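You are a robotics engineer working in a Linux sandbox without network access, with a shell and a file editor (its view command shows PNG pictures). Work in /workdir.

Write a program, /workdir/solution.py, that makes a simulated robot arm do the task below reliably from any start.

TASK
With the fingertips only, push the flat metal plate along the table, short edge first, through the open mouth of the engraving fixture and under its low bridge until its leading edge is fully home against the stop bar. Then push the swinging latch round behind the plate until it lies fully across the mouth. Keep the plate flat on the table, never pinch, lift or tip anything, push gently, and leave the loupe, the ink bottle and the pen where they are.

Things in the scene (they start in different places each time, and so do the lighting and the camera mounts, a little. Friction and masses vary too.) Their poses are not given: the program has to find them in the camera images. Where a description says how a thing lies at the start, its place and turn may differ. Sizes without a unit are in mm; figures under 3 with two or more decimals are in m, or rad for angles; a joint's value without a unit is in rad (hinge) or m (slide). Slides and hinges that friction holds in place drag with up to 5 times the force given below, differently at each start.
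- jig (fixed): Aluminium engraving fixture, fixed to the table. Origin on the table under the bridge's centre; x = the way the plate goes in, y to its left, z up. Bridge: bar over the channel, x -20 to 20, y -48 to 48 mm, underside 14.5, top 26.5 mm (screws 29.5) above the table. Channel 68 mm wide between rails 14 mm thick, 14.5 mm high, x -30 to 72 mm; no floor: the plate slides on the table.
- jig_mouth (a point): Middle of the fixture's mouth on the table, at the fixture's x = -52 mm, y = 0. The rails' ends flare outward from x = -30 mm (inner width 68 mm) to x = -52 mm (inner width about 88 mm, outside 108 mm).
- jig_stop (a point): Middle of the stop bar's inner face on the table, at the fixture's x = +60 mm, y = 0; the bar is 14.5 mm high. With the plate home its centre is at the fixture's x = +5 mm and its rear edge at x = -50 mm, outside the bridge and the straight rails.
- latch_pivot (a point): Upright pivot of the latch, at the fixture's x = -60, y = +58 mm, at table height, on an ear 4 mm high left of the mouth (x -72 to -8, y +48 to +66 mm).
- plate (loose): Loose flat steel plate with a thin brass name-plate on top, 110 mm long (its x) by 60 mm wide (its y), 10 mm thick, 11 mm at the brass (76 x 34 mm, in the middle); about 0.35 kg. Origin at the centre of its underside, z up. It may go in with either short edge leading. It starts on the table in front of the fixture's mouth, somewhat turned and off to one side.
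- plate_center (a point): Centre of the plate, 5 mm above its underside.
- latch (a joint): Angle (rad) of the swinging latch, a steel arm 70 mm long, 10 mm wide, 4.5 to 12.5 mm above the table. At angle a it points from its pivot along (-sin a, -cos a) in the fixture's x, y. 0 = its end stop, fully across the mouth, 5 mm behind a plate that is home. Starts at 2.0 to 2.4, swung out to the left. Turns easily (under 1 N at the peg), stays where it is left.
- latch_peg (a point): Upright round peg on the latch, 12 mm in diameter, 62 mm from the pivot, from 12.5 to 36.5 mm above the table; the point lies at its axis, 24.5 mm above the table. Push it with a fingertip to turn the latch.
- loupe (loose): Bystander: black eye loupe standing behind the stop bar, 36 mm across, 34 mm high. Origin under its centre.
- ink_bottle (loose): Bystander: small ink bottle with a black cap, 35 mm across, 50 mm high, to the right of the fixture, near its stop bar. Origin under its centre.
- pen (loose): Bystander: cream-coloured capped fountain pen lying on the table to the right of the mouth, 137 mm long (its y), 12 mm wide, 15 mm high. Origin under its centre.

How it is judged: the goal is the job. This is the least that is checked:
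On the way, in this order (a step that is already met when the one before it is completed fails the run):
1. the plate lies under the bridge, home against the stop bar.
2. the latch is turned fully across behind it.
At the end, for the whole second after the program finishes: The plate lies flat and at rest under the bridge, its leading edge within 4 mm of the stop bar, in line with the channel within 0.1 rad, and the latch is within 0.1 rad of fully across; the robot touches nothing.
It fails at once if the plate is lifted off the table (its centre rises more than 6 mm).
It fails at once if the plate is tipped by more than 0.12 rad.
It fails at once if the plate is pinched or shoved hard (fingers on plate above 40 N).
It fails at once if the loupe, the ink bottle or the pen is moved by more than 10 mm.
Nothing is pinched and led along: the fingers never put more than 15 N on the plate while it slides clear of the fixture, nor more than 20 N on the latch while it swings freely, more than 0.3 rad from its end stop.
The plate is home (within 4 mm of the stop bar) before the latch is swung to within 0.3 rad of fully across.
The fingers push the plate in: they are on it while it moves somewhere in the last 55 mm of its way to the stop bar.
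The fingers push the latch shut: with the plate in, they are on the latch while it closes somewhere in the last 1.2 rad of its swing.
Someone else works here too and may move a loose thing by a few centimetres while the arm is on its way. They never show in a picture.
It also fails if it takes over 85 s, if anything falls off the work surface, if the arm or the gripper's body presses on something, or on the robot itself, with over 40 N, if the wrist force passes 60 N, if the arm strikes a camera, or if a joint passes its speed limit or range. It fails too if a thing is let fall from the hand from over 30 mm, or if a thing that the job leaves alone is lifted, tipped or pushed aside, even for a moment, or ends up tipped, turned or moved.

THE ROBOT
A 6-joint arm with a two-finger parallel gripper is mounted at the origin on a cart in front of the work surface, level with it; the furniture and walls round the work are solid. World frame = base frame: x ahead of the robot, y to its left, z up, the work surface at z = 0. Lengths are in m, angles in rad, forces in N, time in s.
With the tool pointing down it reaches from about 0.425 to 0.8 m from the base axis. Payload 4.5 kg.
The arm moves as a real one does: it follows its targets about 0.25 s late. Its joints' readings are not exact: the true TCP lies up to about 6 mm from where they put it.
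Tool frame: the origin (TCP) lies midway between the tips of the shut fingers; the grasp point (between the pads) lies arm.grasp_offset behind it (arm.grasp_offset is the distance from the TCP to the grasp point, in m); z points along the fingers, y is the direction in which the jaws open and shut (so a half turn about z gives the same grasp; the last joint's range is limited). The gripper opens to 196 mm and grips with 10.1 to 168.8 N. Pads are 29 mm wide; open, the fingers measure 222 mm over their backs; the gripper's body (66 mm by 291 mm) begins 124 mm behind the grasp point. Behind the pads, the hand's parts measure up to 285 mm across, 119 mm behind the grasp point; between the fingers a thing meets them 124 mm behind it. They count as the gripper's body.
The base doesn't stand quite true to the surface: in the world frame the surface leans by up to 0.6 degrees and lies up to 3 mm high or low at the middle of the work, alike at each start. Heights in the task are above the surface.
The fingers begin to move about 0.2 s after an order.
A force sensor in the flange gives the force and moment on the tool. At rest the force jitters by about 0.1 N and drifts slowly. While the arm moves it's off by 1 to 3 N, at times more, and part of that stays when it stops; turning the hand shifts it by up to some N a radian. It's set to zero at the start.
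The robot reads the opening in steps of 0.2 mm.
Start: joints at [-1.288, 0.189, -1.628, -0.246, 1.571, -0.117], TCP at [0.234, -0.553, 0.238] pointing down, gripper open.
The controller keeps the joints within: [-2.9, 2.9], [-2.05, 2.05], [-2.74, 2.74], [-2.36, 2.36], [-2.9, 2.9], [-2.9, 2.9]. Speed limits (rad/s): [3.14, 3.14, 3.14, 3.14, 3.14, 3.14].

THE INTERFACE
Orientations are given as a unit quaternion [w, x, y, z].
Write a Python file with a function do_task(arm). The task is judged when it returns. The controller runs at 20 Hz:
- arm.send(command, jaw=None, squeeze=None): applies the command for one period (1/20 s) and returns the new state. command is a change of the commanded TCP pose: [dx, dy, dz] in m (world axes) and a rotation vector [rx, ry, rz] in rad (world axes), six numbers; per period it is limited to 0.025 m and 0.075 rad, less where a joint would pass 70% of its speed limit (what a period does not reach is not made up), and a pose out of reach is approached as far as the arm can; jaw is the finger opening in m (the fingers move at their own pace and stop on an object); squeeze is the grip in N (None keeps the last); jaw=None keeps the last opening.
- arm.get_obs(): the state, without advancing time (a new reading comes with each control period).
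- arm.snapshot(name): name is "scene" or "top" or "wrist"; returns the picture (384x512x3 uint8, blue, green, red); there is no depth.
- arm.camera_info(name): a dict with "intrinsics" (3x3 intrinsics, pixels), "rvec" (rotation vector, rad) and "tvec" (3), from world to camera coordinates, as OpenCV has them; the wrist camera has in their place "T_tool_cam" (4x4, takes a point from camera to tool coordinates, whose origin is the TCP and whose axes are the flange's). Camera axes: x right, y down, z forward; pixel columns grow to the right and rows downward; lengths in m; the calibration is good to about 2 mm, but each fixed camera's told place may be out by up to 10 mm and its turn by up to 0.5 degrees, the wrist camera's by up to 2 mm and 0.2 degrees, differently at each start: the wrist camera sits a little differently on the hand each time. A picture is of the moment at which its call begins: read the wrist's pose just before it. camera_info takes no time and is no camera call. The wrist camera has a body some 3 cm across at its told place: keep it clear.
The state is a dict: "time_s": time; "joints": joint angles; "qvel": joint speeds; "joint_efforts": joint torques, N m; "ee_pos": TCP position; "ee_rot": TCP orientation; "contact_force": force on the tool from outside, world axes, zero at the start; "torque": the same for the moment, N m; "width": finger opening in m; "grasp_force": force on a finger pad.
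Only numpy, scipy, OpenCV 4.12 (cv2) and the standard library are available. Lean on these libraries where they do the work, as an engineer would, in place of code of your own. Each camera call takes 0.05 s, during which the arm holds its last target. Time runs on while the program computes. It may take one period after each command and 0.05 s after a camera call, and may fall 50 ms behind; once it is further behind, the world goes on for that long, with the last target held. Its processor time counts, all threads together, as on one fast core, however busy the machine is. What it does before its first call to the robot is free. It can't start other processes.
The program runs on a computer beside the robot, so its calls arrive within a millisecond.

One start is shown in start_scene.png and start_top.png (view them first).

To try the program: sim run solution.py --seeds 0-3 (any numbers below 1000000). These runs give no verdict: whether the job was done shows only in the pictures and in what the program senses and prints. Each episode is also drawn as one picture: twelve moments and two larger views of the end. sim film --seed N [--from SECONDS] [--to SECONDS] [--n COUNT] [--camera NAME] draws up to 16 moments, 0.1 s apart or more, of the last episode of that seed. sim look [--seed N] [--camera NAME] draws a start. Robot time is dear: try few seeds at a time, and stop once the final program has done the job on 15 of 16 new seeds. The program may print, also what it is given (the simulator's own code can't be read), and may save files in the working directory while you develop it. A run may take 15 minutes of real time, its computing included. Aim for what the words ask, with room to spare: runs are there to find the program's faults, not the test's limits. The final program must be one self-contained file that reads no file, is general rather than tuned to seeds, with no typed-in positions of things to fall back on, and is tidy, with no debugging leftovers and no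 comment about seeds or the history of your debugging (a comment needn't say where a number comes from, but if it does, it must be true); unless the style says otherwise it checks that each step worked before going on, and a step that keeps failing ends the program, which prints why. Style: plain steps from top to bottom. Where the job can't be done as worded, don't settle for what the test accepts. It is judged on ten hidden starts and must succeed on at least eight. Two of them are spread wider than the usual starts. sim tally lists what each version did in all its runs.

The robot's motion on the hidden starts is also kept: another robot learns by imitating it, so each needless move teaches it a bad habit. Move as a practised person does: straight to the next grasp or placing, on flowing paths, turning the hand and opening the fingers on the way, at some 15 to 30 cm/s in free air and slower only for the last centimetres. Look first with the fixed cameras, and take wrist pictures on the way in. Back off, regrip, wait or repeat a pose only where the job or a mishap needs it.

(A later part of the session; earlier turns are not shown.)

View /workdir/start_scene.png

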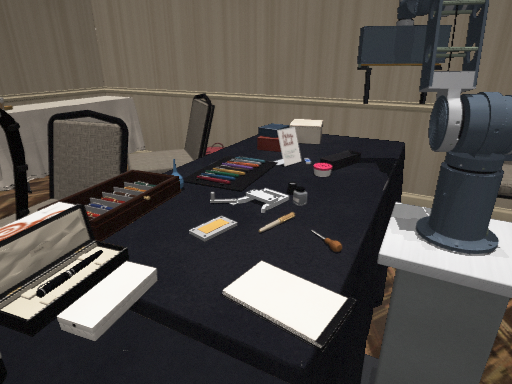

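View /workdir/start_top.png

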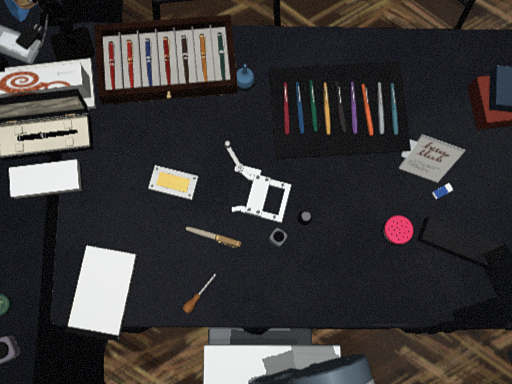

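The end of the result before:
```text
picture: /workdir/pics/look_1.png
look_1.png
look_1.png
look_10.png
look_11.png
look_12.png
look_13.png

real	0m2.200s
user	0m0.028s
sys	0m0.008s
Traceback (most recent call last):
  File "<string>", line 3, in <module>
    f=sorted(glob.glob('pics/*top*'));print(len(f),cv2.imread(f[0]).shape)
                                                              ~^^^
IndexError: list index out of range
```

```bash
cd /workdir; python3 -c "
import cv2,glob,numpy as np
I=[cv2.imread('pics/look_%d.png'%i) for i in range(1,41)];print(I[0].shape)
s=I[0].shape[1]/512
I=[cv2.resize(i,(512,384),interpolation=cv2.INTER_AREA)[110:290,110:360] for i in I]
cv2.imwrite('a.png',np.vstack([np.hstack(I[k:k+8]) for k in range(0,40,8)]))"
```

View /workdir/a.png

```text
(384, 512, 3)
```

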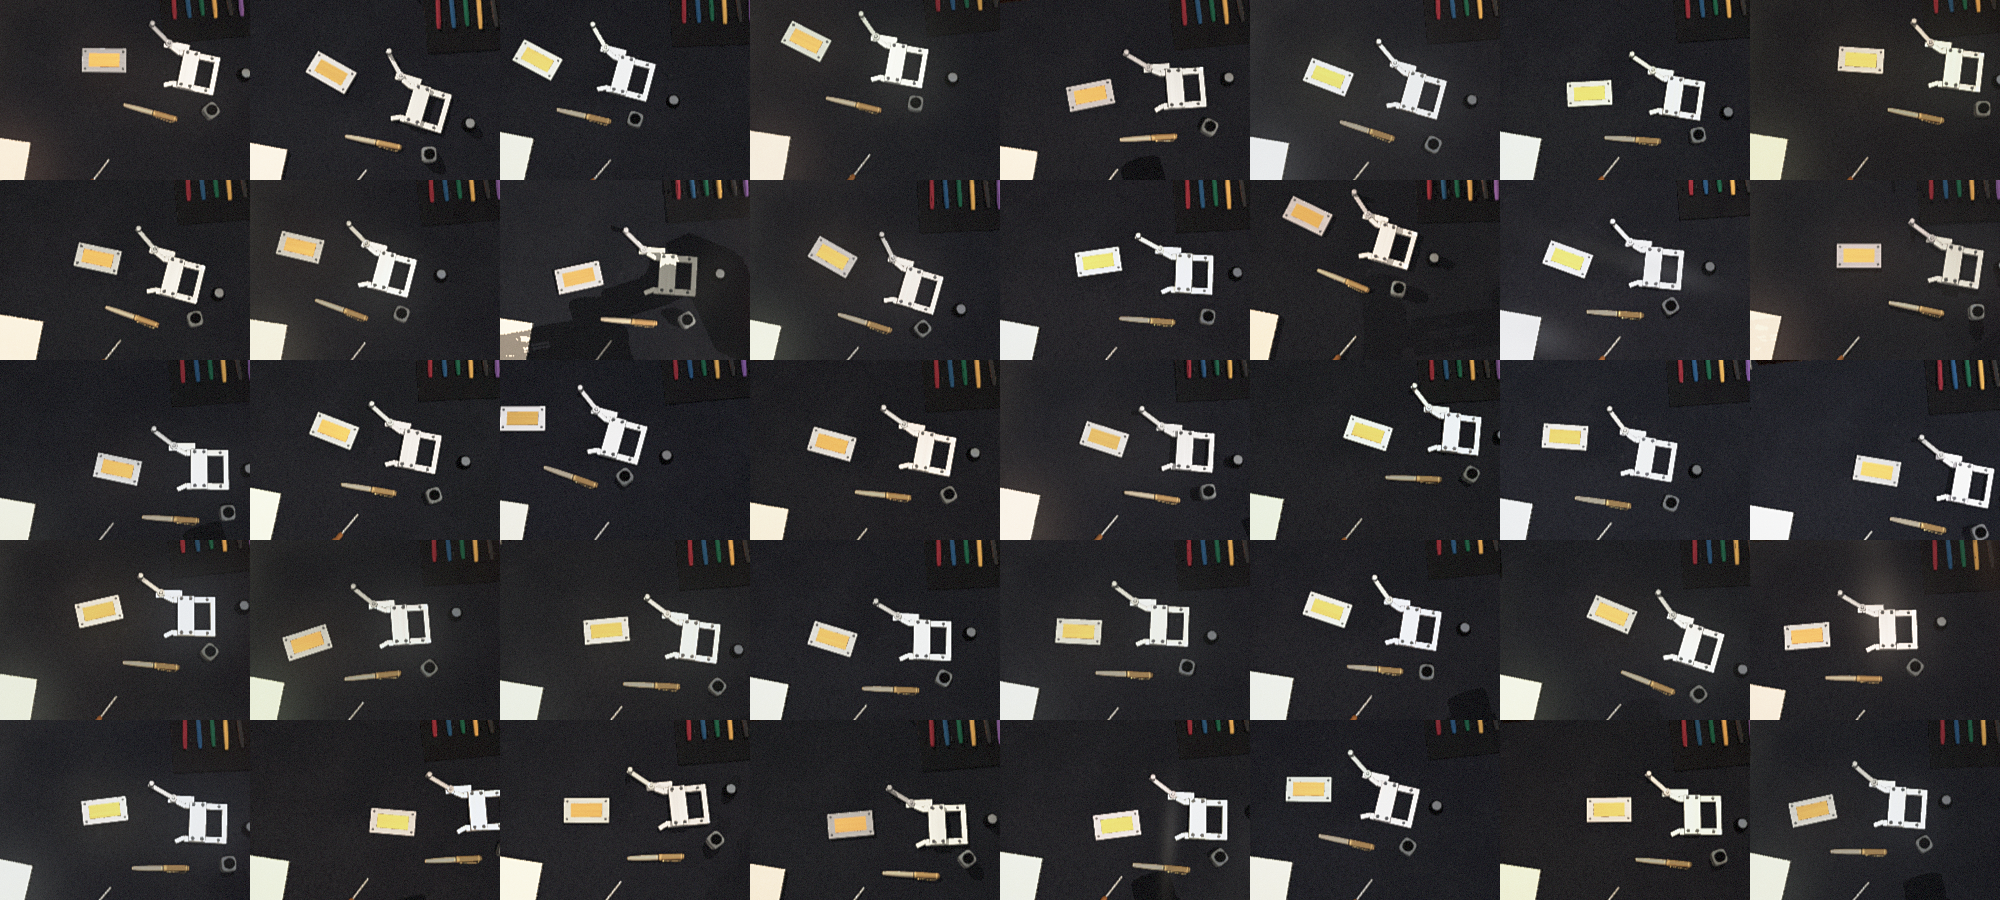

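```bash
cd /workdir; mkdir -p looks; mv pics/look_* looks/; cat > lib0.py <<'E'
import numpy as np, cv2
from scipy.spatial.transform import Rotation as Rot
def rot2(a): return np.array([[np.cos(a),-np.sin(a)],[np.sin(a),np.cos(a)]])
def rect(x0,x1,y0,y1): return np.array([[x0,y0],[x1,y0],[x1,y1],[x0,y1]])/1000
JIG=[rect(-20,20,-48,48),rect(-30,72,34,48),rect(-30,72,-48,-34),rect(60,72,-48,48),rect(-72,-8,48,66),
 np.array([[-30,34],[-30,48],[-52,54],[-52,44]])/1000,np.array([[-30,-34],[-30,-48],[-52,-54],[-52,-44]])/1000]
def ortho(img,K,R,t,org,res,size,z):
    A=np.array([[res,0,org[0]],[0,res,org[1]],[0,0,z]]); M=R@A; M[:,2]+=t
    return cv2.warpPerspective(img,K@M,size,flags=cv2.INTER_LINEAR|cv2.WARP_INVERSE_MAP)
def match(m,polys,res,angs,rad):
    n=int(rad/res); best=(-1,)
    for a in angs:
        T=np.zeros((2*n+1,2*n+1),np.uint8)
        for p in polys: cv2.fillPoly(T,[np.int32((p@rot2(a).T/res+n)*16)],1,shift=4)
        ring=cv2.dilate(T,np.ones((9,9),np.uint8))-T
        k=np.float32(T/T.sum()-ring/ring.sum())
        _,v,_,loc=cv2.minMaxLoc(cv2.filter2D(m,-1,k))
        if v>best[0]: best=(v,np.array(loc)*res,a)
    return best
def coarse(img,info):
    K=info['intrinsics'];R=cv2.Rodrigues(info['rvec'])[0];t=info['tvec']
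    org=np.array([.3,-.4]);res=.0025
    o=ortho(img,K,R,t,org,res,(220,340),.014).astype(np.float32)
    g=o.max(2); bg=np.median(g)
    m=np.clip((g/bg-1.5),0,1)
    j=match(m,JIG,res,np.radians(np.arange(-180,180,4)),.115)
    p=match(m,[rect(-55,55,-30,30)],res,j[2]+np.radians(np.arange(-60,60,3)),.08)
    return (j[0],j[1]+org,j[2]),(p[0],p[1]+org,p[2])
E
cat > t.py <<'E'
from lib0 import *
import pickle,glob,time
info=pickle.load(open(sorted(glob.glob('d/p*'))[0],'rb'))['top'][1]
for i in range(1,41):
    t=time.time();j,p=coarse(cv2.imread('looks/look_%d.png'%i),info)
    print(i+9,'%.2f %.2f'%(j[0],p[0]),j[1].round(3),round(np.degrees(j[2])),(rot2(-j[2])@(p[1]-j[1])*1000).round(),round(np.degrees(p[2]-j[2])),round(time.time()-t,2))
E
python3 t.py
```

```text
10 0.86 0.93 [ 0.525 -0.043] -104 [-206.  -23.] 15 0.45
11 0.87 0.91 [0.44 0.01] -108 [-226.   16.] -15 0.42
12 0.87 0.95 [0.515 0.117] -104 [-214.  -10.] -15 0.39
13 0.87 0.92 [0.542 0.06 ] -100 [-230.   20.] -18 0.44
14 0.83 0.93 [ 0.48 -0.01] -88 [-208.   -5.] 9 0.45
15 0.85 0.92 [0.473 0.02 ] -108 [-210.  -26.] -3 0.45
16 0.87 0.92 [ 0.46  -0.005] -100 [-204.  -23.] 12 0.42
17 0.84 0.90 [ 0.53 -0.08] -100 [-228.  -15.] 6 0.43
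18 0.87 0.94 [ 0.458 -0.003] -104 [-189.    4.] 3 0.42
19 0.87 0.94 [0.475 0.092] -104 [-214.   11.] 0 0.42
20 0.85 0.91 [0.465 0.01 ] -96 [-214.  -25.] 18 0.44
21 0.88 0.94 [0.435 0.027] -108 [-205.   15.] -12 0.44
22 0.84 0.96 [ 0.468 -0.03 ] -92 [-209.   25.] 9 0.41
23 0.86 0.95 [0.545 0.09 ] -108 [-203.   10.] -9 0.41
24 0.86 0.92 [0.482 0.045] -96 [-209.    3.] -15 0.43
25 0.85 0.98 [ 0.49  -0.078] -100 [-231.  -15.] 9 0.43
26 0.87 0.93 [ 0.428 -0.068] -92 [-198.   -2.] -9 0.44
27 0.87 0.95 [0.48  0.027] -100 [-190.   15.] -12 0.44
28 0.85 0.90 [0.508 0.14 ] -104 [-231.   -3.] 15 0.44
29 0.88 0.93 [ 0.473 -0.008] -100 [-225.  -17.] -6 0.44
30 0.87 0.94 [ 0.475 -0.033] -96 [-197.    9.] -12 0.44
31 0.84 0.93 [ 0.518 -0.075] -96 [-204.  -16.] -12 0.45
32 0.89 0.95 [0.46  0.062] -100 [-204.   17.] 6 0.42
33 0.89 0.96 [ 0.395 -0.098] -100 [-208.   -4.] 0 0.43
34 0.86 0.93 [ 0.51  -0.038] -92 [-213.    8.] 15 0.42
35 0.84 0.95 [0.49 0.05] -88 [-229.  -32.] 15 0.39
36 0.85 0.96 [ 0.452 -0.045] -100 [-204.  -11.] 15 0.42
37 0.87 0.94 [ 0.452 -0.003] -92 [-218.   -3.] -15 0.44
38 0.85 0.91 [0.49 0.03] -92 [-194.  -19.] 0 0.43
39 0.90 0.94 [0.485 0.027] -100 [-207.    9.] -9 0.42
40 0.86 0.95 [ 0.44  -0.045] -108 [-205.   15.] -6 0.41
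41 0.76 0.94 [0.478 0.082] -88 [-198.   -6.] 3 0.44
42 0.87 0.97 [ 0.445 -0.065] -92 [-228.   25.] 6 0.45
43 0.85 0.93 [ 0.473 -0.138] -88 [-208.  -18.] -6 0.46
44 0.86 0.92 [ 0.485 -0.018] -84 [-224.   19.] -6 0.41
45 0.85 0.94 [ 0.44  -0.038] -88 [-210.   10.] 3 0.43
46 0.85 0.92 [ 0.455 -0.065] -92 [-197.  -19.] 6 0.42
47 0.88 0.92 [0.498 0.085] -104 [-193.  -12.] 15 0.44
48 0.84 0.97 [ 0.465 -0.052] -92 [-205.    8.] 3 0.46
49 0.86 0.92 [0.485 0.06 ] -96 [-203.  -26.] 18 0.44
```

```bash
cd /workdir; cat lib0.py > probe2.py; cat >> probe2.py <<'E'
import pickle
def do_task(arm):
    L=[];S=[]
    o=arm.get_obs(); j,p=coarse(arm.snapshot('top'),arm.camera_info('top')); print(j,p)
    def Rt(y): return Rot.from_euler('z',y)*Rot.from_euler('x',np.pi)
    c={'p':o['ee_pos'].copy(),'R':Rot.from_quat(np.roll(o['ee_rot'],-1))}
    def step(P,R,jaw=None):
        o=arm.send(np.r_[P-c['p'],(R*c['R'].inv()).as_rotvec()],jaw=jaw); c['p']=P;c['R']=R
        L.append((o,P,R.as_quat())); return o
    def go(P,y,T,jaw=None,stop=None):
        p0,R0=c['p'],c['R'];d=(Rt(y)*R0.inv()).as_rotvec();n=int(T*20)
        for i in range(1,n+1):
            s=i/n
            if not stop: s=s*s*(3-2*s)
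            o=step(p0+s*(np.array(P)-p0),Rot.from_rotvec(s*d)*R0,jaw)
            if stop and stop(o): return
    def snap(w=10):
        for i in range(w): step(c['p'],c['R'])
        o=arm.get_obs();S.append((o,arm.snapshot('wrist'),arm.snapshot('scene')))
    u=np.array([np.cos(p[2]),np.sin(p[2])])
    go([*j[1],.2],j[2],3,jaw=0.);snap()
    go([*(p[1]-u*.04),.13],p[2],1.5,jaw=.028);snap()
    b=p[1]-u*.09
    go([*b,.06],p[2],1);snap()
    go([*b,.015],p[2],1);snap()
    f0=L[-1][0]['contact_force'][2]
    go([*b,-.012],p[2],4,stop=lambda o:o['contact_force'][2]-f0>3)
    for i in range(8): step(c['p'],c['R'])
    z=L[-1][0]['ee_pos'][2]
    go([*b,z+.004],p[2],.4);snap()
    go([*(b+u*.05),z+.004],p[2],1.5);snap()
    go([*(b+u*.04),.04],p[2],1.)
    q=j[1]+rot2(j[2])@[-.07,0]
    go([*q,.045],j[2],1.5);snap()
    q=j[1]+rot2(j[2])@[-.12,.11]
    go([*q,.06],j[2]-.5,1.5,jaw=0);snap()
    q=j[1]+rot2(j[2])@[-.08,0]
    go([*q,.06],j[2]+1.57,2.5);snap()
    pickle.dump((L,S,j,p,arm.camera_info('wrist')),open('/workdir/d/q.pkl','wb'))
E
sim run probe2.py --seeds 0; cat > t.py <<'E'
import pickle,cv2,numpy as np
np.set_printoptions(precision=4,suppress=True,linewidth=200)
L,S,j,p,w=pickle.load(open('d/q.pkl','rb'))
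I=[s[1] for s in S]
cv2.imwrite('a.png',np.vstack([np.hstack(I[k:k+3]) for k in (0,3,6)]))
for i,(o,P,q) in enumerate(L):
    if i<75 and i%4==0 or 75<=i<170 and i%10==0 or 200<i<330 and i%2==0 or i>330 and i%10==0: print(i,round(o['time_s'],2),P,(o['ee_pos']-P)*1000,o['contact_force'].round(1),round(o['width'],4),o['joints'][5].round(2))
E
python3 t.py
```

View /workdir/a.png

```text
seed 0: ran (24.02 s, 0.42 s of it while the program computed)
  peaks (forces smoothed over 0.04 s; joint_speed as a share of its limit): {'wrist_N': 47.22, 'joint_speed': 0.39}
  printed:
    (0.8545847535133362, array([ 0.4675, -0.0625]), np.float64(-1.8849555921538759)) (0.9215578436851501, array([0.54  , 0.1225]), np.float64(-1.7278759594743862))
seed 0 drawn, picture: /workdir/pics/film_7_0.png
1 run
0 0.53 [ 0.2336 -0.5519  0.2379] [-0.1882 -0.3988  0.0787] [-0.  -0.2 -0.2] 0.1965 -0.12
4 0.72 [ 0.238  -0.5426  0.2372] [-4.2366 -8.5881  0.987 ] [-0.6 -0.8 -0.6] 0.1918 -0.11
8 0.93 [ 0.2477 -0.5225  0.2357] [ -9.5922 -20.361    2.0152] [-0.3 -1.1 -1.2] 0.1506 -0.09
12 1.12 [ 0.2616 -0.4933  0.2334] [-14.5367 -31.4301   3.0076] [-0.3  0.  -0.3] 0.1062 -0.04
16 1.32 [ 0.2792 -0.4566  0.2305] [-18.7174 -40.8443   3.8875] [-1.1 -0.6 -0.5] 0.0619 0.04
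20 1.52 [ 0.2994 -0.4143  0.2273] [-21.9045 -48.278    4.5952] [-0.3 -0.   0.5] 0.0175 0.14
24 1.73 [ 0.3215 -0.368   0.2237] [-24.1057 -53.6334   5.1017] [ 1.8  0.6 -1. ] 0.0005 0.27
28 1.93 [ 0.3446 -0.3196  0.2199] [-25.3805 -56.9184   5.3551] [ 3.7 -0.2 -0.5] 0.0005 0.42
32 2.12 [ 0.368  -0.2708  0.2161] [-25.7657 -58.137    5.3719] [ 1.  -0.6 -0.4] 0.0005 0.58
36 2.33 [ 0.3907 -0.2232  0.2125] [-25.291  -57.3114   5.2057] [ 3.1 -0.   0.2] 0.0005 0.76
40 2.52 [ 0.412  -0.1787  0.209 ] [-23.992  -54.4169   4.8771] [ 1.8 -1.9 -0.1] 0.0005 0.94
44 2.73 [ 0.4309 -0.139   0.2059] [-21.8515 -49.4157   4.7186] [ 4.5 -0.8 -2.6] 0.0005 1.11
48 2.92 [ 0.4468 -0.1058  0.2034] [-18.7265 -42.3021   4.7537] [ 6.2 -2.3 -0.6] 0.0005 1.27
52 3.12 [ 0.4587 -0.0809  0.2014] [-15.306  -32.733    3.2839] [ 4.7 -2.4 -1.3] 0.0005 1.41
56 3.33 [ 0.4658 -0.0661  0.2003] [-10.2909 -21.3156   2.4159] [ 6.  -3.5 -0.9] 0.0005 1.51
60 3.52 [ 0.4675 -0.0625  0.2   ] [-4.3144 -8.3664  1.4128] [ 5.5 -1.9 -1.2] 0.0005 1.57
64 3.73 [ 0.4675 -0.0625  0.2   ] [-1.0414 -2.2868  0.7848] [ 4.4 -3.  -0.9] 0.0005 1.6
68 3.92 [ 0.4675 -0.0625  0.2   ] [-0.1688 -0.8631  0.5736] [ 4.5 -3.1 -0.7] 0.0005 1.6
72 4.22 [ 0.4697 -0.0562  0.198 ] [-2.001  -6.4951  2.423 ] [ 4.9 -3.7 -0.2] 0.0005 1.6
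80 4.62 [0.4915 0.0059 0.1787] [-12.9504 -39.865   13.124 ] [ 5.3 -4.7 -0.2] 0.028 1.65
90 5.12 [0.5292 0.1135 0.1451] [-16.8073 -50.7317  15.7142] [ 2.2 -2.9 -1.8] 0.028 1.78
100 5.62 [0.5463 0.162  0.13  ] [ -4.7626 -14.5039   4.5541] [ 3.9 -0.7 -1.1] 0.028 1.88
110 6.22 [0.5463 0.1624 0.1295] [ 0.0537 -1.0905  1.1271] [ 4.  -2.1 -1. ] 0.028 1.89
120 6.72 [0.5508 0.1904 0.0898] [ -1.8597 -15.7902  22.6431] [ 4.8 -2.4  0.4] 0.028 1.91
130 7.22 [0.5541 0.2114 0.06  ] [-0.7836 -6.3928  8.917 ] [ 4.4 -1.3 -1.1] 0.028 1.96
140 7.83 [0.5541 0.2114 0.0597] [ 0.0493 -0.4932  0.9305] [ 4.8 -1.6 -0.7] 0.028 1.97
150 8.32 [0.5541 0.2114 0.0341] [ 0.2685 -0.3476 14.6347] [ 3.9 -3.6  1.1] 0.028 1.97
160 8.82 [0.5541 0.2114 0.015 ] [ 0.0673 -0.3904  5.8638] [ 3.9 -1.5 -1.6] 0.028 1.97
202 11.03 [0.5541 0.2114 0.0045] [ 0.2819 -0.3624  2.1268] [-13.4  -6.9  23.4] 0.0278 1.97
204 11.12 [0.5541 0.2114 0.0045] [ 0.2879 -0.349   2.099 ] [-19.4  -9.   31.2] 0.0278 1.97
206 11.22 [0.5541 0.2114 0.0045] [ 0.2876 -0.3527  2.0758] [-22.1  -9.9  35. ] 0.0278 1.97
208 11.32 [0.5541 0.2114 0.0045] [ 0.3103 -0.3593  2.0779] [-23.8 -10.2  36.5] 0.0278 1.97
210 11.43 [0.5541 0.2114 0.0055] [ 0.2986 -0.3506  1.1227] [-23.8 -10.4  37. ] 0.0278 1.97
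212 11.53 [0.5541 0.2114 0.0076] [ 0.3068 -0.3604 -0.9636] [-23.9 -10.5  37. ] 0.0278 1.97
214 11.62 [0.5541 0.2114 0.0097] [ 0.2289 -0.3627 -2.9592] [-2.7 -4.1 12.3] 0.0278 1.97
216 11.72 [0.5541 0.2114 0.0106] [-0.3626 -0.5135 -3.7139] [ 4.5 -2.1  0. ] 0.028 1.97
218 11.82 [0.5541 0.2114 0.0106] [-0.7821 -0.6241 -2.7265] [ 4.  -2.1 -0.4] 0.028 1.97
220 11.93 [0.5541 0.2114 0.0106] [-0.3868 -0.5119 -1.2889] [ 4.8 -2.2 -0.3] 0.028 1.97
222 12.03 [0.5541 0.2114 0.0106] [-0.1789 -0.4567 -0.4376] [ 4.4 -2.6 -1.1] 0.028 1.97
224 12.12 [0.5541 0.2114 0.0106] [-0.0809 -0.3746  0.0204] [ 4.7 -2.3 -0.8] 0.028 1.97
226 12.22 [0.5541 0.2114 0.0106] [-0.0178 -0.3146  0.2687] [ 4.1 -1.7 -0.9] 0.028 1.97
228 12.43 [0.554  0.2108 0.0106] [0.117  0.3882 0.4561] [ 4.1 -1.5 -1.1] 0.028 1.97
230 12.53 [0.5537 0.209  0.0106] [0.516  2.0146 0.5824] [ 4.1 -1.3 -1. ] 0.028 1.97
232 12.62 [0.5533 0.2063 0.0106] [1.1545 4.0056 0.8279] [ 4.4 -1.3 -0.5] 0.028 1.97
234 12.72 [0.5527 0.2027 0.0106] [1.2364 5.8554 0.6387] [ 4.1 -1.3 -0.4] 0.028 1.97
236 12.82 [0.5521 0.1986 0.0106] [1.4804 7.5314 0.6133] [ 4.6 -1.4 -0.5] 0.028 1.97
238 12.93 [0.5513 0.194  0.0106] [1.6657 8.9015 0.5633] [ 4.3 -2.4 -0.6] 0.028 1.96
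240 13.03 [0.5506 0.1892 0.0106] [1.8182 9.932  0.542 ] [ 4.4 -2.7 -0.4] 0.028 1.95
242 13.12 [0.5498 0.1842 0.0106] [ 1.9175 10.5707  0.5407] [ 3.7 -1.7  0.4] 0.028 1.95
244 13.22 [0.549  0.1794 0.0106] [ 1.9418 10.94    0.5393] [ 4.1 -1.6 -0.6] 0.028 1.94
246 13.32 [0.5483 0.1748 0.0106] [ 1.9067 10.8096  0.5346] [ 3.8 -2.  -0.5] 0.028 1.93
248 13.43 [0.5476 0.1707 0.0106] [ 1.8085 10.2378  0.5238] [ 3.8 -0.1 -0.2] 0.028 1.92
250 13.53 [0.5471 0.1671 0.0106] [1.6178 9.2392 0.4844] [ 3.5 -0.4 -0.7] 0.028 1.92
252 13.62 [0.5466 0.1644 0.0106] [1.3988 7.8497 0.4906] [ 3.9 -2.1 -1.7] 0.028 1.91
254 13.72 [0.5464 0.1626 0.0106] [1.115  6.0417 0.502 ] [ 3.9 -1.3 -1.4] 0.028 1.9
256 13.82 [0.5463 0.162  0.0106] [0.7754 3.8249 0.5143] [ 3.7 -1.5 -1.1] 0.028 1.9
258 13.93 [0.5463 0.162  0.0106] [0.4431 1.8686 0.5066] [ 3.5 -1.7 -0.4] 0.028 1.9
260 14.03 [0.5463 0.162  0.0106] [0.2813 0.7711 0.5202] [ 3.5 -1.  -0.9] 0.028 1.89
262 14.12 [0.5463 0.162  0.0106] [0.1751 0.2482 0.518 ] [ 3.6 -0.7 -0.8] 0.028 1.89
264 14.22 [0.5463 0.162  0.0106] [ 0.1333 -0.0085  0.5205] [ 3.7 -0.5 -0.8] 0.028 1.89
266 14.32 [0.5463 0.162  0.0106] [ 0.1268 -0.196   0.5226] [ 3.7 -0.8 -0.9] 0.028 1.89
268 14.53 [0.5463 0.1623 0.0114] [ 0.0856 -0.6083 -0.2882] [ 3.4 -1.1 -0.5] 0.028 1.89
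270 14.62 [0.5464 0.163  0.0137] [ 0.1175 -1.3731 -2.155 ] [ 3.6 -1.8 -1. ] 0.028 1.89
272 14.72 [0.5466 0.1641 0.017 ] [-0.3598 -2.55   -4.7716] [ 3.6 -1.6 -1.5] 0.028 1.89
274 14.82 [0.5468 0.1655 0.021 ] [-0.495  -3.5279 -6.9253] [ 3.6 -1.9 -0.7] 0.028 1.89
276 14.93 [0.547  0.1669 0.0253] [-0.3797 -3.9153 -8.2994] [ 4.3 -2.7 -1.5] 0.028 1.9
278 15.03 [0.5473 0.1684 0.0297] [-0.3477 -4.0057 -9.0497] [ 3.6 -2.2 -1.1] 0.028 1.9
280 15.12 [0.5475 0.1698 0.0337] [-0.2966 -3.8623 -9.0475] [ 2.9 -1.7 -0.4] 0.028 1.9
282 15.22 [0.5477 0.1709 0.0369] [-0.2241 -3.5235 -8.2484] [ 4.1 -1.8 -0.2] 0.028 1.9
284 15.32 [0.5478 0.1716 0.0392] [-0.1406 -2.9299 -6.6859] [ 3.5 -1.9 -1. ] 0.028 1.9
286 15.43 [0.5478 0.1719 0.04  ] [-0.0051 -2.1166 -4.2755] [ 4.6 -2.  -0.4] 0.028 1.91
288 15.53 [0.5471 0.1697 0.0401] [ 0.8536  0.7659 -2.0265] [ 3.6 -2.3 -0.9] 0.028 1.91
290 15.62 [0.545  0.1637 0.0402] [ 2.7761  6.8236 -0.8308] [ 4.9 -1.2 -1.1] 0.028 1.91
292 15.72 [0.5417 0.1544 0.0405] [ 5.4997 14.0707 -0.0037] [ 5.9 -0.7  0.1] 0.028 1.91
294 15.82 [0.5375 0.1424 0.0409] [ 7.3105 20.6306 -0.3466] [ 4.1 -1.  -0.7] 0.028 1.9
296 15.93 [0.5326 0.1284 0.0413] [ 9.479  26.3673 -0.3984] [ 5.3 -0.2 -1.9] 0.028 1.9
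298 16.02 [0.5272 0.1128 0.0418] [11.2988 30.9981 -0.4729] [ 5.  -2.7 -0.3] 0.028 1.89
300 16.12 [0.5214 0.0964 0.0423] [12.6921 34.401  -0.5071] [ 4.8 -1.5 -1.1] 0.028 1.88
302 16.23 [0.5155 0.0796 0.0427] [13.6005 36.5638 -0.5198] [ 5.3 -2.1 -0.6] 0.028 1.87
304 16.32 [0.5098 0.0631 0.0432] [13.9848 37.3257 -0.5325] [ 5.  -2.2 -0.1] 0.028 1.85
306 16.43 [0.5043 0.0476 0.0437] [13.8628 36.7619 -0.4926] [ 3.3 -3.8 -0.3] 0.028 1.84
308 16.52 [0.4994 0.0335 0.0441] [13.1777 34.8256 -0.4495] [ 4.4 -1.7  0.1] 0.028 1.82
310 16.62 [0.4952 0.0215 0.0445] [11.9788 31.4992 -0.3409] [ 4.3 -2.2 -1.4] 0.028 1.81
312 16.73 [0.492  0.0122 0.0448] [10.2843 26.8176 -0.2008] [ 4.8 -1.5 -0.8] 0.028 1.79
314 16.82 [0.4899 0.0062 0.0449] [ 8.0544 20.7727 -0.0377] [ 5.7 -2.2  0.8] 0.028 1.78
316 16.93 [0.4891 0.0041 0.045 ] [ 5.3006 13.3218  0.1627] [ 5.6 -3.9 -1.1] 0.028 1.77
318 17.02 [0.4891 0.0041 0.045 ] [2.8895 6.7597 0.3592] [ 4.4 -3.1  1. ] 0.028 1.76
320 17.12 [0.4891 0.0041 0.045 ] [1.4928 3.0847 0.451 ] [ 4.6 -2.9  0.8] 0.028 1.75
322 17.23 [0.4891 0.0041 0.045 ] [0.7939 1.2699 0.4962] [ 4.9 -3.3 -0.7] 0.028 1.75
324 17.32 [0.4891 0.0041 0.045 ] [0.4438 0.454  0.5071] [ 4.7 -3.  -1. ] 0.028 1.75
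326 17.43 [0.4891 0.0041 0.045 ] [0.2874 0.0407 0.5182] [ 4.8 -3.4 -0.8] 0.028 1.75
328 17.62 [0.4907 0.0042 0.0452] [-1.3431 -0.4199  0.3381] [ 4.7 -3.7 -1.3] 0.028 1.75
340 18.23 [0.5432 0.0102 0.0518] [-24.9163  -3.595   -2.3409] [ 4.2 -5.7 -0.7] 0.0005 1.88
350 18.73 [0.5967 0.0162 0.0584] [-22.9752  -3.5084  -2.0926] [ 6.  -5.3 -0.8] 0.0005 2.14
360 19.23 [0.6092 0.0176 0.06  ] [-2.4205 -0.8594  0.2926] [ 6.6 -6.1  0.2] 0.0005 2.29
370 19.82 [0.6071 0.0176 0.06  ] [ 2.1616 -0.3288  0.5111] [ 6.4 -6.7 -0.6] 0.0005 2.3
380 20.32 [0.5868 0.0169 0.06  ] [11.0148  0.7943 -0.141 ] [ 7.3 -5.  -0.8] 0.0005 2.1
390 20.82 [0.5542 0.0157 0.06  ] [16.0169  0.9967 -0.0639] [ 3.4 -2.3 -0.3] 0.0005 1.6
400 21.32 [0.5205 0.0146 0.06  ] [15.6503  0.8991  0.0145] [-0.5 -0.2 -0.1] 0.0005 0.99
410 21.82 [0.4969 0.0137 0.06  ] [9.9227 0.5896 0.075 ] [-4.  -0.5 -0.5] 0.0005 0.46
420 22.32 [0.4922 0.0136 0.06  ] [1.0293 0.1307 0.1833] [-6.7 -0.9 -0.5] 0.0005 0.22
```

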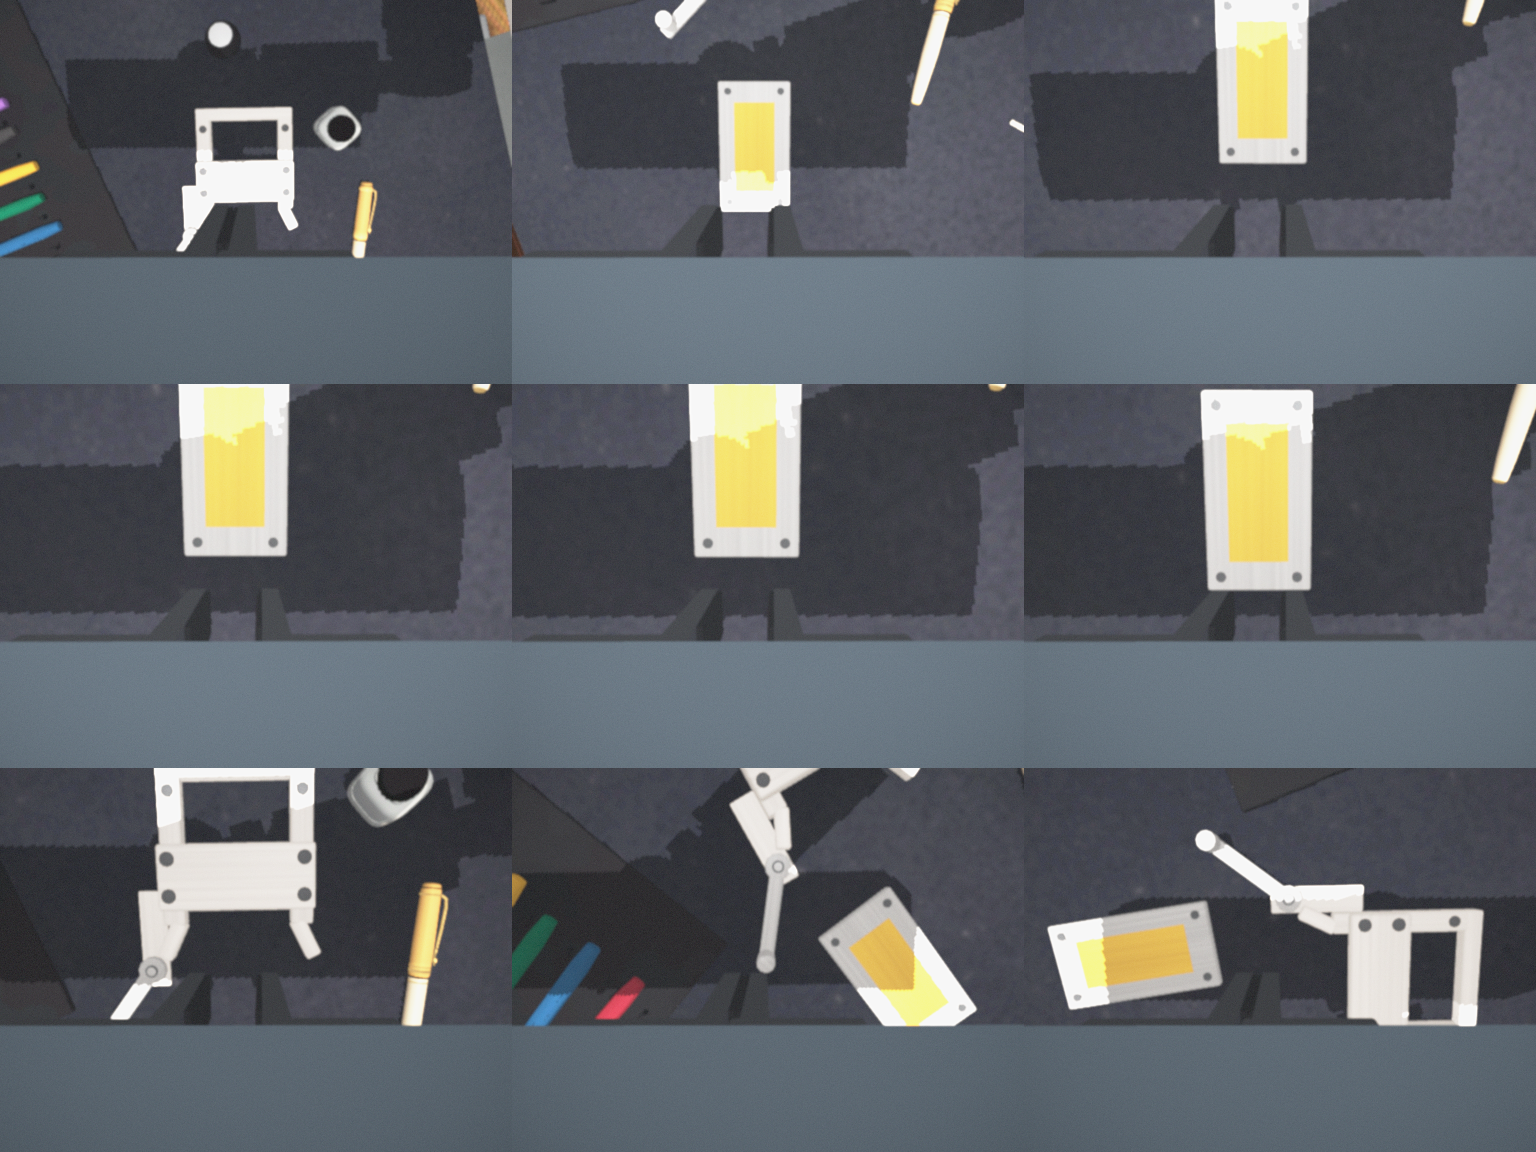

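```bash
cd /workdir; cat > vis.py <<'E'
import cv2
import numpy as np
from scipy.optimize import least_squares
from scipy.spatial.transform import Rotation

cv2.setNumThreads(1)
MM = 0.001


# ---------------------------------------------------------------- shapes
# A pose is (x, y, z, yaw); a shape is a list of convex parts, each an array of corners.

def prism(outline, z0, z1):
    return np.array([(x, y, z) for z in (z0, z1) for x, y in outline]) * MM


def box(x0, x1, y0, y1, z0, z1):
    return prism([(x0, y0), (x1, y0), (x1, y1), (x0, y1)], z0, z1)


def post(x, radius, z0, z1):
    turns = np.arange(12) * np.pi / 6
    return prism(zip_list(x + radius * np.cos(turns), radius * np.sin(turns)), z0, z1)

def zip_list(a,b): return list(zip(a,b))

PLATE = [box(-55, 55, -30, 30, 0, 10)]
JIG = [box(-20, 20, -48, 48, 14.5, 26.5), box(60, 72, -48, 48, 0, 14.5),
       box(-30, 72, 34, 48, 0, 14.5), box(-30, 72, -48, -34, 0, 14.5),
       box(-72, -8, 48, 66, 0, 4)]
JIG += [prism([(-30, 34 * s), (-52, 44 * s), (-47.5, 54 * s), (-25.5, 44 * s)], 0, 14.5) for s in (1, -1)]
LATCH = [box(0, 70, -5, 5, 4.5, 12.5), post(62, 6, 12.5, 36.5), post(0, 8, 4, 14)]
PIVOT = np.array([-60, 58, 0]) * MM


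def wrap(angle):
    return (angle + np.pi) % (2 * np.pi) - np.pi


def turn(yaw):
    c, s = np.cos(yaw), np.sin(yaw)
    return np.array([[c, -s, 0], [s, c, 0], [0, 0, 1]])


def place(pose, points):
    return np.asarray(points) @ turn(pose[3]).T + pose[:3]


def compose(pose, local):
    return np.r_[place(pose, local[:3]), pose[3] + local[3]]


def relative(pose, frame):
    return np.r_[(pose[:3] - frame[:3]) @ turn(frame[3]), wrap(pose[3] - frame[3])]


def latch_pose(jig, angle):
    return compose(jig, np.r_[PIVOT, -np.pi / 2 - angle])


# ---------------------------------------------------------------- vision
HAND_ROW = 243

class View:
    """A grey picture, its projection, and the pixels that the hand does not hide."""

    def __init__(self, image, intrinsics, rotation, shift):
        self.grey = cv2.cvtColor(image, cv2.COLOR_BGR2GRAY).astype(np.float32)
        self.matrix = intrinsics @ np.c_[rotation, shift]
        self.clear = np.ones(self.grey.shape, np.uint8)

    def project(self, points):
        p = points @ self.matrix[:, :3].T + self.matrix[:, 3]
        return p[:, :2] / p[:, 2:]

    def paint(self, mask, corners, value):
        hull = cv2.convexHull(np.int32(self.project(corners) * 16))
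        cv2.fillConvexPoly(mask, hull, value, shift=4)


def make_wrist(image, info, state):
    tool = np.eye(4)
    tool[:3, :3] = Rotation.from_quat(np.roll(state["ee_rot"], -1)).as_matrix()
    tool[:3, 3] = state["ee_pos"]
    camera = np.linalg.inv(tool @ info["T_tool_cam"])
    view = View(image, info["intrinsics"], camera[:3, :3], camera[:3, 3])
    view.clear[HAND_ROW:] = 0
    gap = state["width"] / 2 / MM
    for s in (1, -1):
        finger = np.r_[box(-17, 17, s * (gap - 3), s * (gap + 12), 0, 0), box(-17, 17, s * (gap - 3), s * (gap + 19), -110, -110)]
        view.paint(view.clear, finger @ tool[:3, :3].T + tool[:3, 3], 0)
    return view


def search(view, shape, centre, span, yaws):
    """Best match of a bright shape on the dark cloth within span of centre: (pose, score 0..1)."""
    cell = 2.5 * MM
    half = int(max(np.hypot(*part[:, :2].T).max() for part in shape) / cell) + 6
    size = 2 * (int(span / cell) + half) + 1
    corner = np.asarray(centre[:2]) - cell * (size // 2)
    plane = view.matrix @ [[cell, 0, corner[0]], [0, cell, corner[1]], [0, 0, centre[2] + 12 * MM], [0, 0, 1]]
    grey, clear = (cv2.warpPerspective(layer, plane, (size, size), flags=cv2.INTER_LINEAR | cv2.WARP_INVERSE_MAP)
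                   for layer in (view.grey, view.clear))
    if not clear.any():
        return np.r_[centre[:3], yaws[0]], 0.0
    bright = np.clip(grey / np.median(grey[clear > 0]) - 1.5, 0, 1)
    bright[clear == 0] = 0.3
    matches = []
    for yaw in yaws:
        inside = np.zeros((2 * half + 1,) * 2, np.uint8)
        for part in shape:
            cv2.fillConvexPoly(inside, cv2.convexHull(np.int32(((part @ turn(yaw).T)[:, :2] / cell + half) * 16)), 1, shift=4)
        rim = cv2.dilate(inside, np.ones((9, 9), np.uint8)) - inside
        scores = cv2.matchTemplate(bright, np.float32(inside / inside.sum() - rim / rim.sum()), cv2.TM_CCORR)
        _, score, _, spot = cv2.minMaxLoc(scores)
        matches.append((np.r_[corner + (np.array(spot) + half) * cell, centre[2], yaw], score))
    return max(matches, key=lambda match: match[1])


def outline(view, shape, pose, others, reach):
    """Points on the shape's outline that have bare cloth beside them, with their outward normals in the picture."""
    cloth = view.clear.copy()
    for parts, where in [(shape, pose)] + others:
        for part in parts:
            view.paint(cloth, place(where, part), 0)
    points, normals = [], []
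    for part in shape:
        pixels = view.project(place(pose, part))
        hull = cv2.convexHull(np.float32(pixels), returnPoints=False)[:, 0]
        for i, j in zip(hull, np.roll(hull, -1)):
            side = pixels[j] - pixels[i]
            length = np.hypot(*side)
            count = int(length / 3)
            share = (np.arange(count)[:, None] + 0.5) / max(count, 1)
            points.append(part[i] + share * (part[j] - part[i]))
            normals.append(np.tile([side[1] / length, -side[0] / length], (count, 1)))
    points, normals = np.vstack(points), np.vstack(normals)
    pixels = view.project(place(pose, points))
    keep = probe(cloth, pixels, normals, np.arange(2, reach + 2)).all(1)
    keep &= probe(view.clear, pixels, normals, np.arange(-3, 2)).all(1)
    return points[keep], pixels[keep], normals[keep]


def probe(layer, pixels, normals, steps):
    grid = np.float32(pixels[:, None] + normals[:, None] * steps[:, None])
    return cv2.remap(layer, grid, None, cv2.INTER_LINEAR)


def fit(view, shape, guess, slack, others=(), reaches=(8, 3), dbg=None):
    """Fit the shape's outline to the picture's bright-to-dark edges; slack is how far the guess may be out.
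    Returns the pose, the number of outline points that agree, and their share of those in view."""
    x = np.zeros(5)
    scale = np.r_[slack, 0.5]
    for reach in reaches:
        points, pixels, normals = outline(view, shape, guess + (x * scale)[:4], list(others), reach)
        if len(points) < 12:
            return guess, 0, 0.0
        steps = np.arange(-reach - 2, reach + 2.1, 0.5)
        profile = probe(view.grey, pixels, normals, steps)
        ratio = (profile[:, :-8] + 10) / (profile[:, 8:] + 10)
        ratio = (profile[:, 2:-6] + 10) / (profile[:, 6:-2] + 10)
        window = ratio.argmax(1)[:, None] + np.arange(8)
        drop = np.take_along_axis(np.maximum(-np.diff(profile), 0), window, 1) ** 2 + 1e-6
        offset = (drop * (steps[window] + 0.25)).sum(1) / drop.sum(1)
        found = ratio.max(1) > 1.3
        edges = pixels + normals * offset[:, None]

        def misses(x):
            d = x * scale
            return ((view.project(place(guess + d[:4], points)) - edges) * normals).sum(1) + d[4]

        x = least_squares(lambda x: np.r_[np.arcsinh(2 * misses(x)[found]) / 2, x], x, method="lm", max_nfev=40, xtol=1e-3, ftol=1e-3).x
    agree = found & (np.abs(misses(x)) < 1.2)
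    if dbg is not None: dbg.append((edges,agree,x*scale,misses(x)))
    return guess + (x * scale)[:4], agree.sum(), agree.mean()
E
cat > t.py <<'E'
from vis import *
import pickle,time
np.set_printoptions(precision=2,suppress=True,linewidth=200)
L,S,j,p,w=pickle.load(open('d/q.pkl','rb'))
print([ (o['joints'].round(2),np.hypot(*o['ee_pos'][:2]).round(3)) for o,_,_ in L[40:52:3]], L[320][0]['joints'])
jig=np.r_[j[1],0,j[2]];pl=np.r_[p[1],0,p[2]];out=[]
sl=np.array([.01,.01,.01,.1]);la=2.2
for k,(o,im,_) in enumerate(S):
    v=make_wrist(im,w,o);dbg=[];t=time.time()
    if k in(0,6,7,8):
        if k==0: jig,s=search(v,JIG,jig,.025,jig[3]+np.arange(-3,4)*.04);print(s)
        jig,n,q=fit(v,JIG,jig,sl,[(LATCH,latch_pose(jig,la))],dbg=dbg);print(k,'jig',jig*1000,n,q,dbg[-1][2][4],time.time()-t)
        lp,n,q=fit(v,LATCH,latch_pose(jig,la),np.array([.0005,.0005,.0005,.2]),[(JIG,jig)],dbg=dbg);la=jig[3]-np.pi/2-lp[3];print('  latch',la,n,q)
    if k in(1,2,3,4,5,7,8):
        t=time.time()
        if k in(1,5): pl,s=search(v,PLATE,pl,.07,pl[3]+np.arange(-10,11)*.06);print(s,time.time()-t)
        pl,n,q=fit(v,PLATE,pl,sl,dbg=dbg);print(k,'plate',pl*1000,n,q,dbg[-1][2][4],time.time()-t, relative(pl,np.r_[o['ee_pos'],p[2]])*1000)
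    im=im.copy();im[v.clear==0]//=2;im=cv2.resize(im[:260,60:460],None,fx=1.6,fy=1.6)
    for e,a,_,_ in dbg:
        for (x,y),g in zip(e,a): cv2.circle(im,(int((x-59.5)*1.6),int((y+.5)*1.6)),1,(0,200,0) if g else (0,0,255),-1)
    out.append(im)
cv2.imwrite('a.png',np.vstack([np.hstack(out[k:k+3]) for k in (0,3,6)]))
E
python3 t.py
```

View /workdir/a.png

```text
[(array([-0.7 , -0.19, -2.09, -0.33,  1.57,  0.94]), np.float64(0.453)), (array([-0.61, -0.2 , -2.1 , -0.34,  1.57,  1.07]), np.float64(0.45)), (array([-0.54, -0.19, -2.11, -0.35,  1.57,  1.2 ]), np.float64(0.451)), (array([-0.47, -0.18, -2.11, -0.36,  1.57,  1.31]), np.float64(0.454))] [-0.13  0.26 -2.32 -1.01  1.57  1.75]
0.7514538168907166
0 jig [  467.17   -59.58     9.   -1869.55] 213 0.9301310043668122 0.4579867117767829 0.017210006713867188
  latch 2.1999999999999997 0 0.0
0.8603879809379578 0.013320684432983398
1 plate [  538.65   126.65    11.86 -1729.63] 109 1.0 -0.17389170753723027 0.01747298240661621 [  35.04   -2.14 -118.88   -1.75]
2 plate [  538.08   126.81     8.44 -1729.68] 139 1.0 -0.08526442638267 0.0043375492095947266 [ 85.42  -2.73 -52.42  -1.8 ]
3 plate [  537.73   126.73     7.3  -1729.17] 148 1.0 -0.039257329121554954 0.003407716751098633 [85.87 -3.14 -8.51 -1.3 ]
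4 plate [  537.69   126.64     7.21 -1729.34] 150 1.0 -0.030980462388640686 0.003103017807006836 [85.96 -2.96 -3.67 -1.46]
0.8018882870674133 0.014684915542602539
5 plate [  533.18    96.79     6.44 -1727.41] 179 1.0 0.09476562746900964 0.018676280975341797 [66.29 -2.87 -4.69  0.47]
6 jig [  466.07   -58.88     6.36 -1868.97] 300 0.9345794392523364 0.1646148769392064 0.006586790084838867
  latch 2.208559853722293 18 1.0
7 jig [  467.85   -58.58     6.25 -1866.75] 99 0.9166666666666666 0.39181193195973985 0.005910158157348633
  latch 2.216856841704507 61 0.9242424242424242
7 plate [  536.26    95.51     7.09 -1723.89] 107 1.0 0.06927373946323075 0.0034360885620117188 [-65.98 -84.11 -53.39   3.99]
8 jig [  463.11   -62.59     5.46 -1866.76] 233 0.9549180327868853 0.07465484541447932 0.007932662963867188
  latch 2.21894747147524 69 0.9857142857142858
8 plate [  531.61    91.9      7.06 -1726.27] 145 1.0 0.1675983783811829 0.004900693893432617 [-83.78  26.39 -53.4    1.6 ]
```

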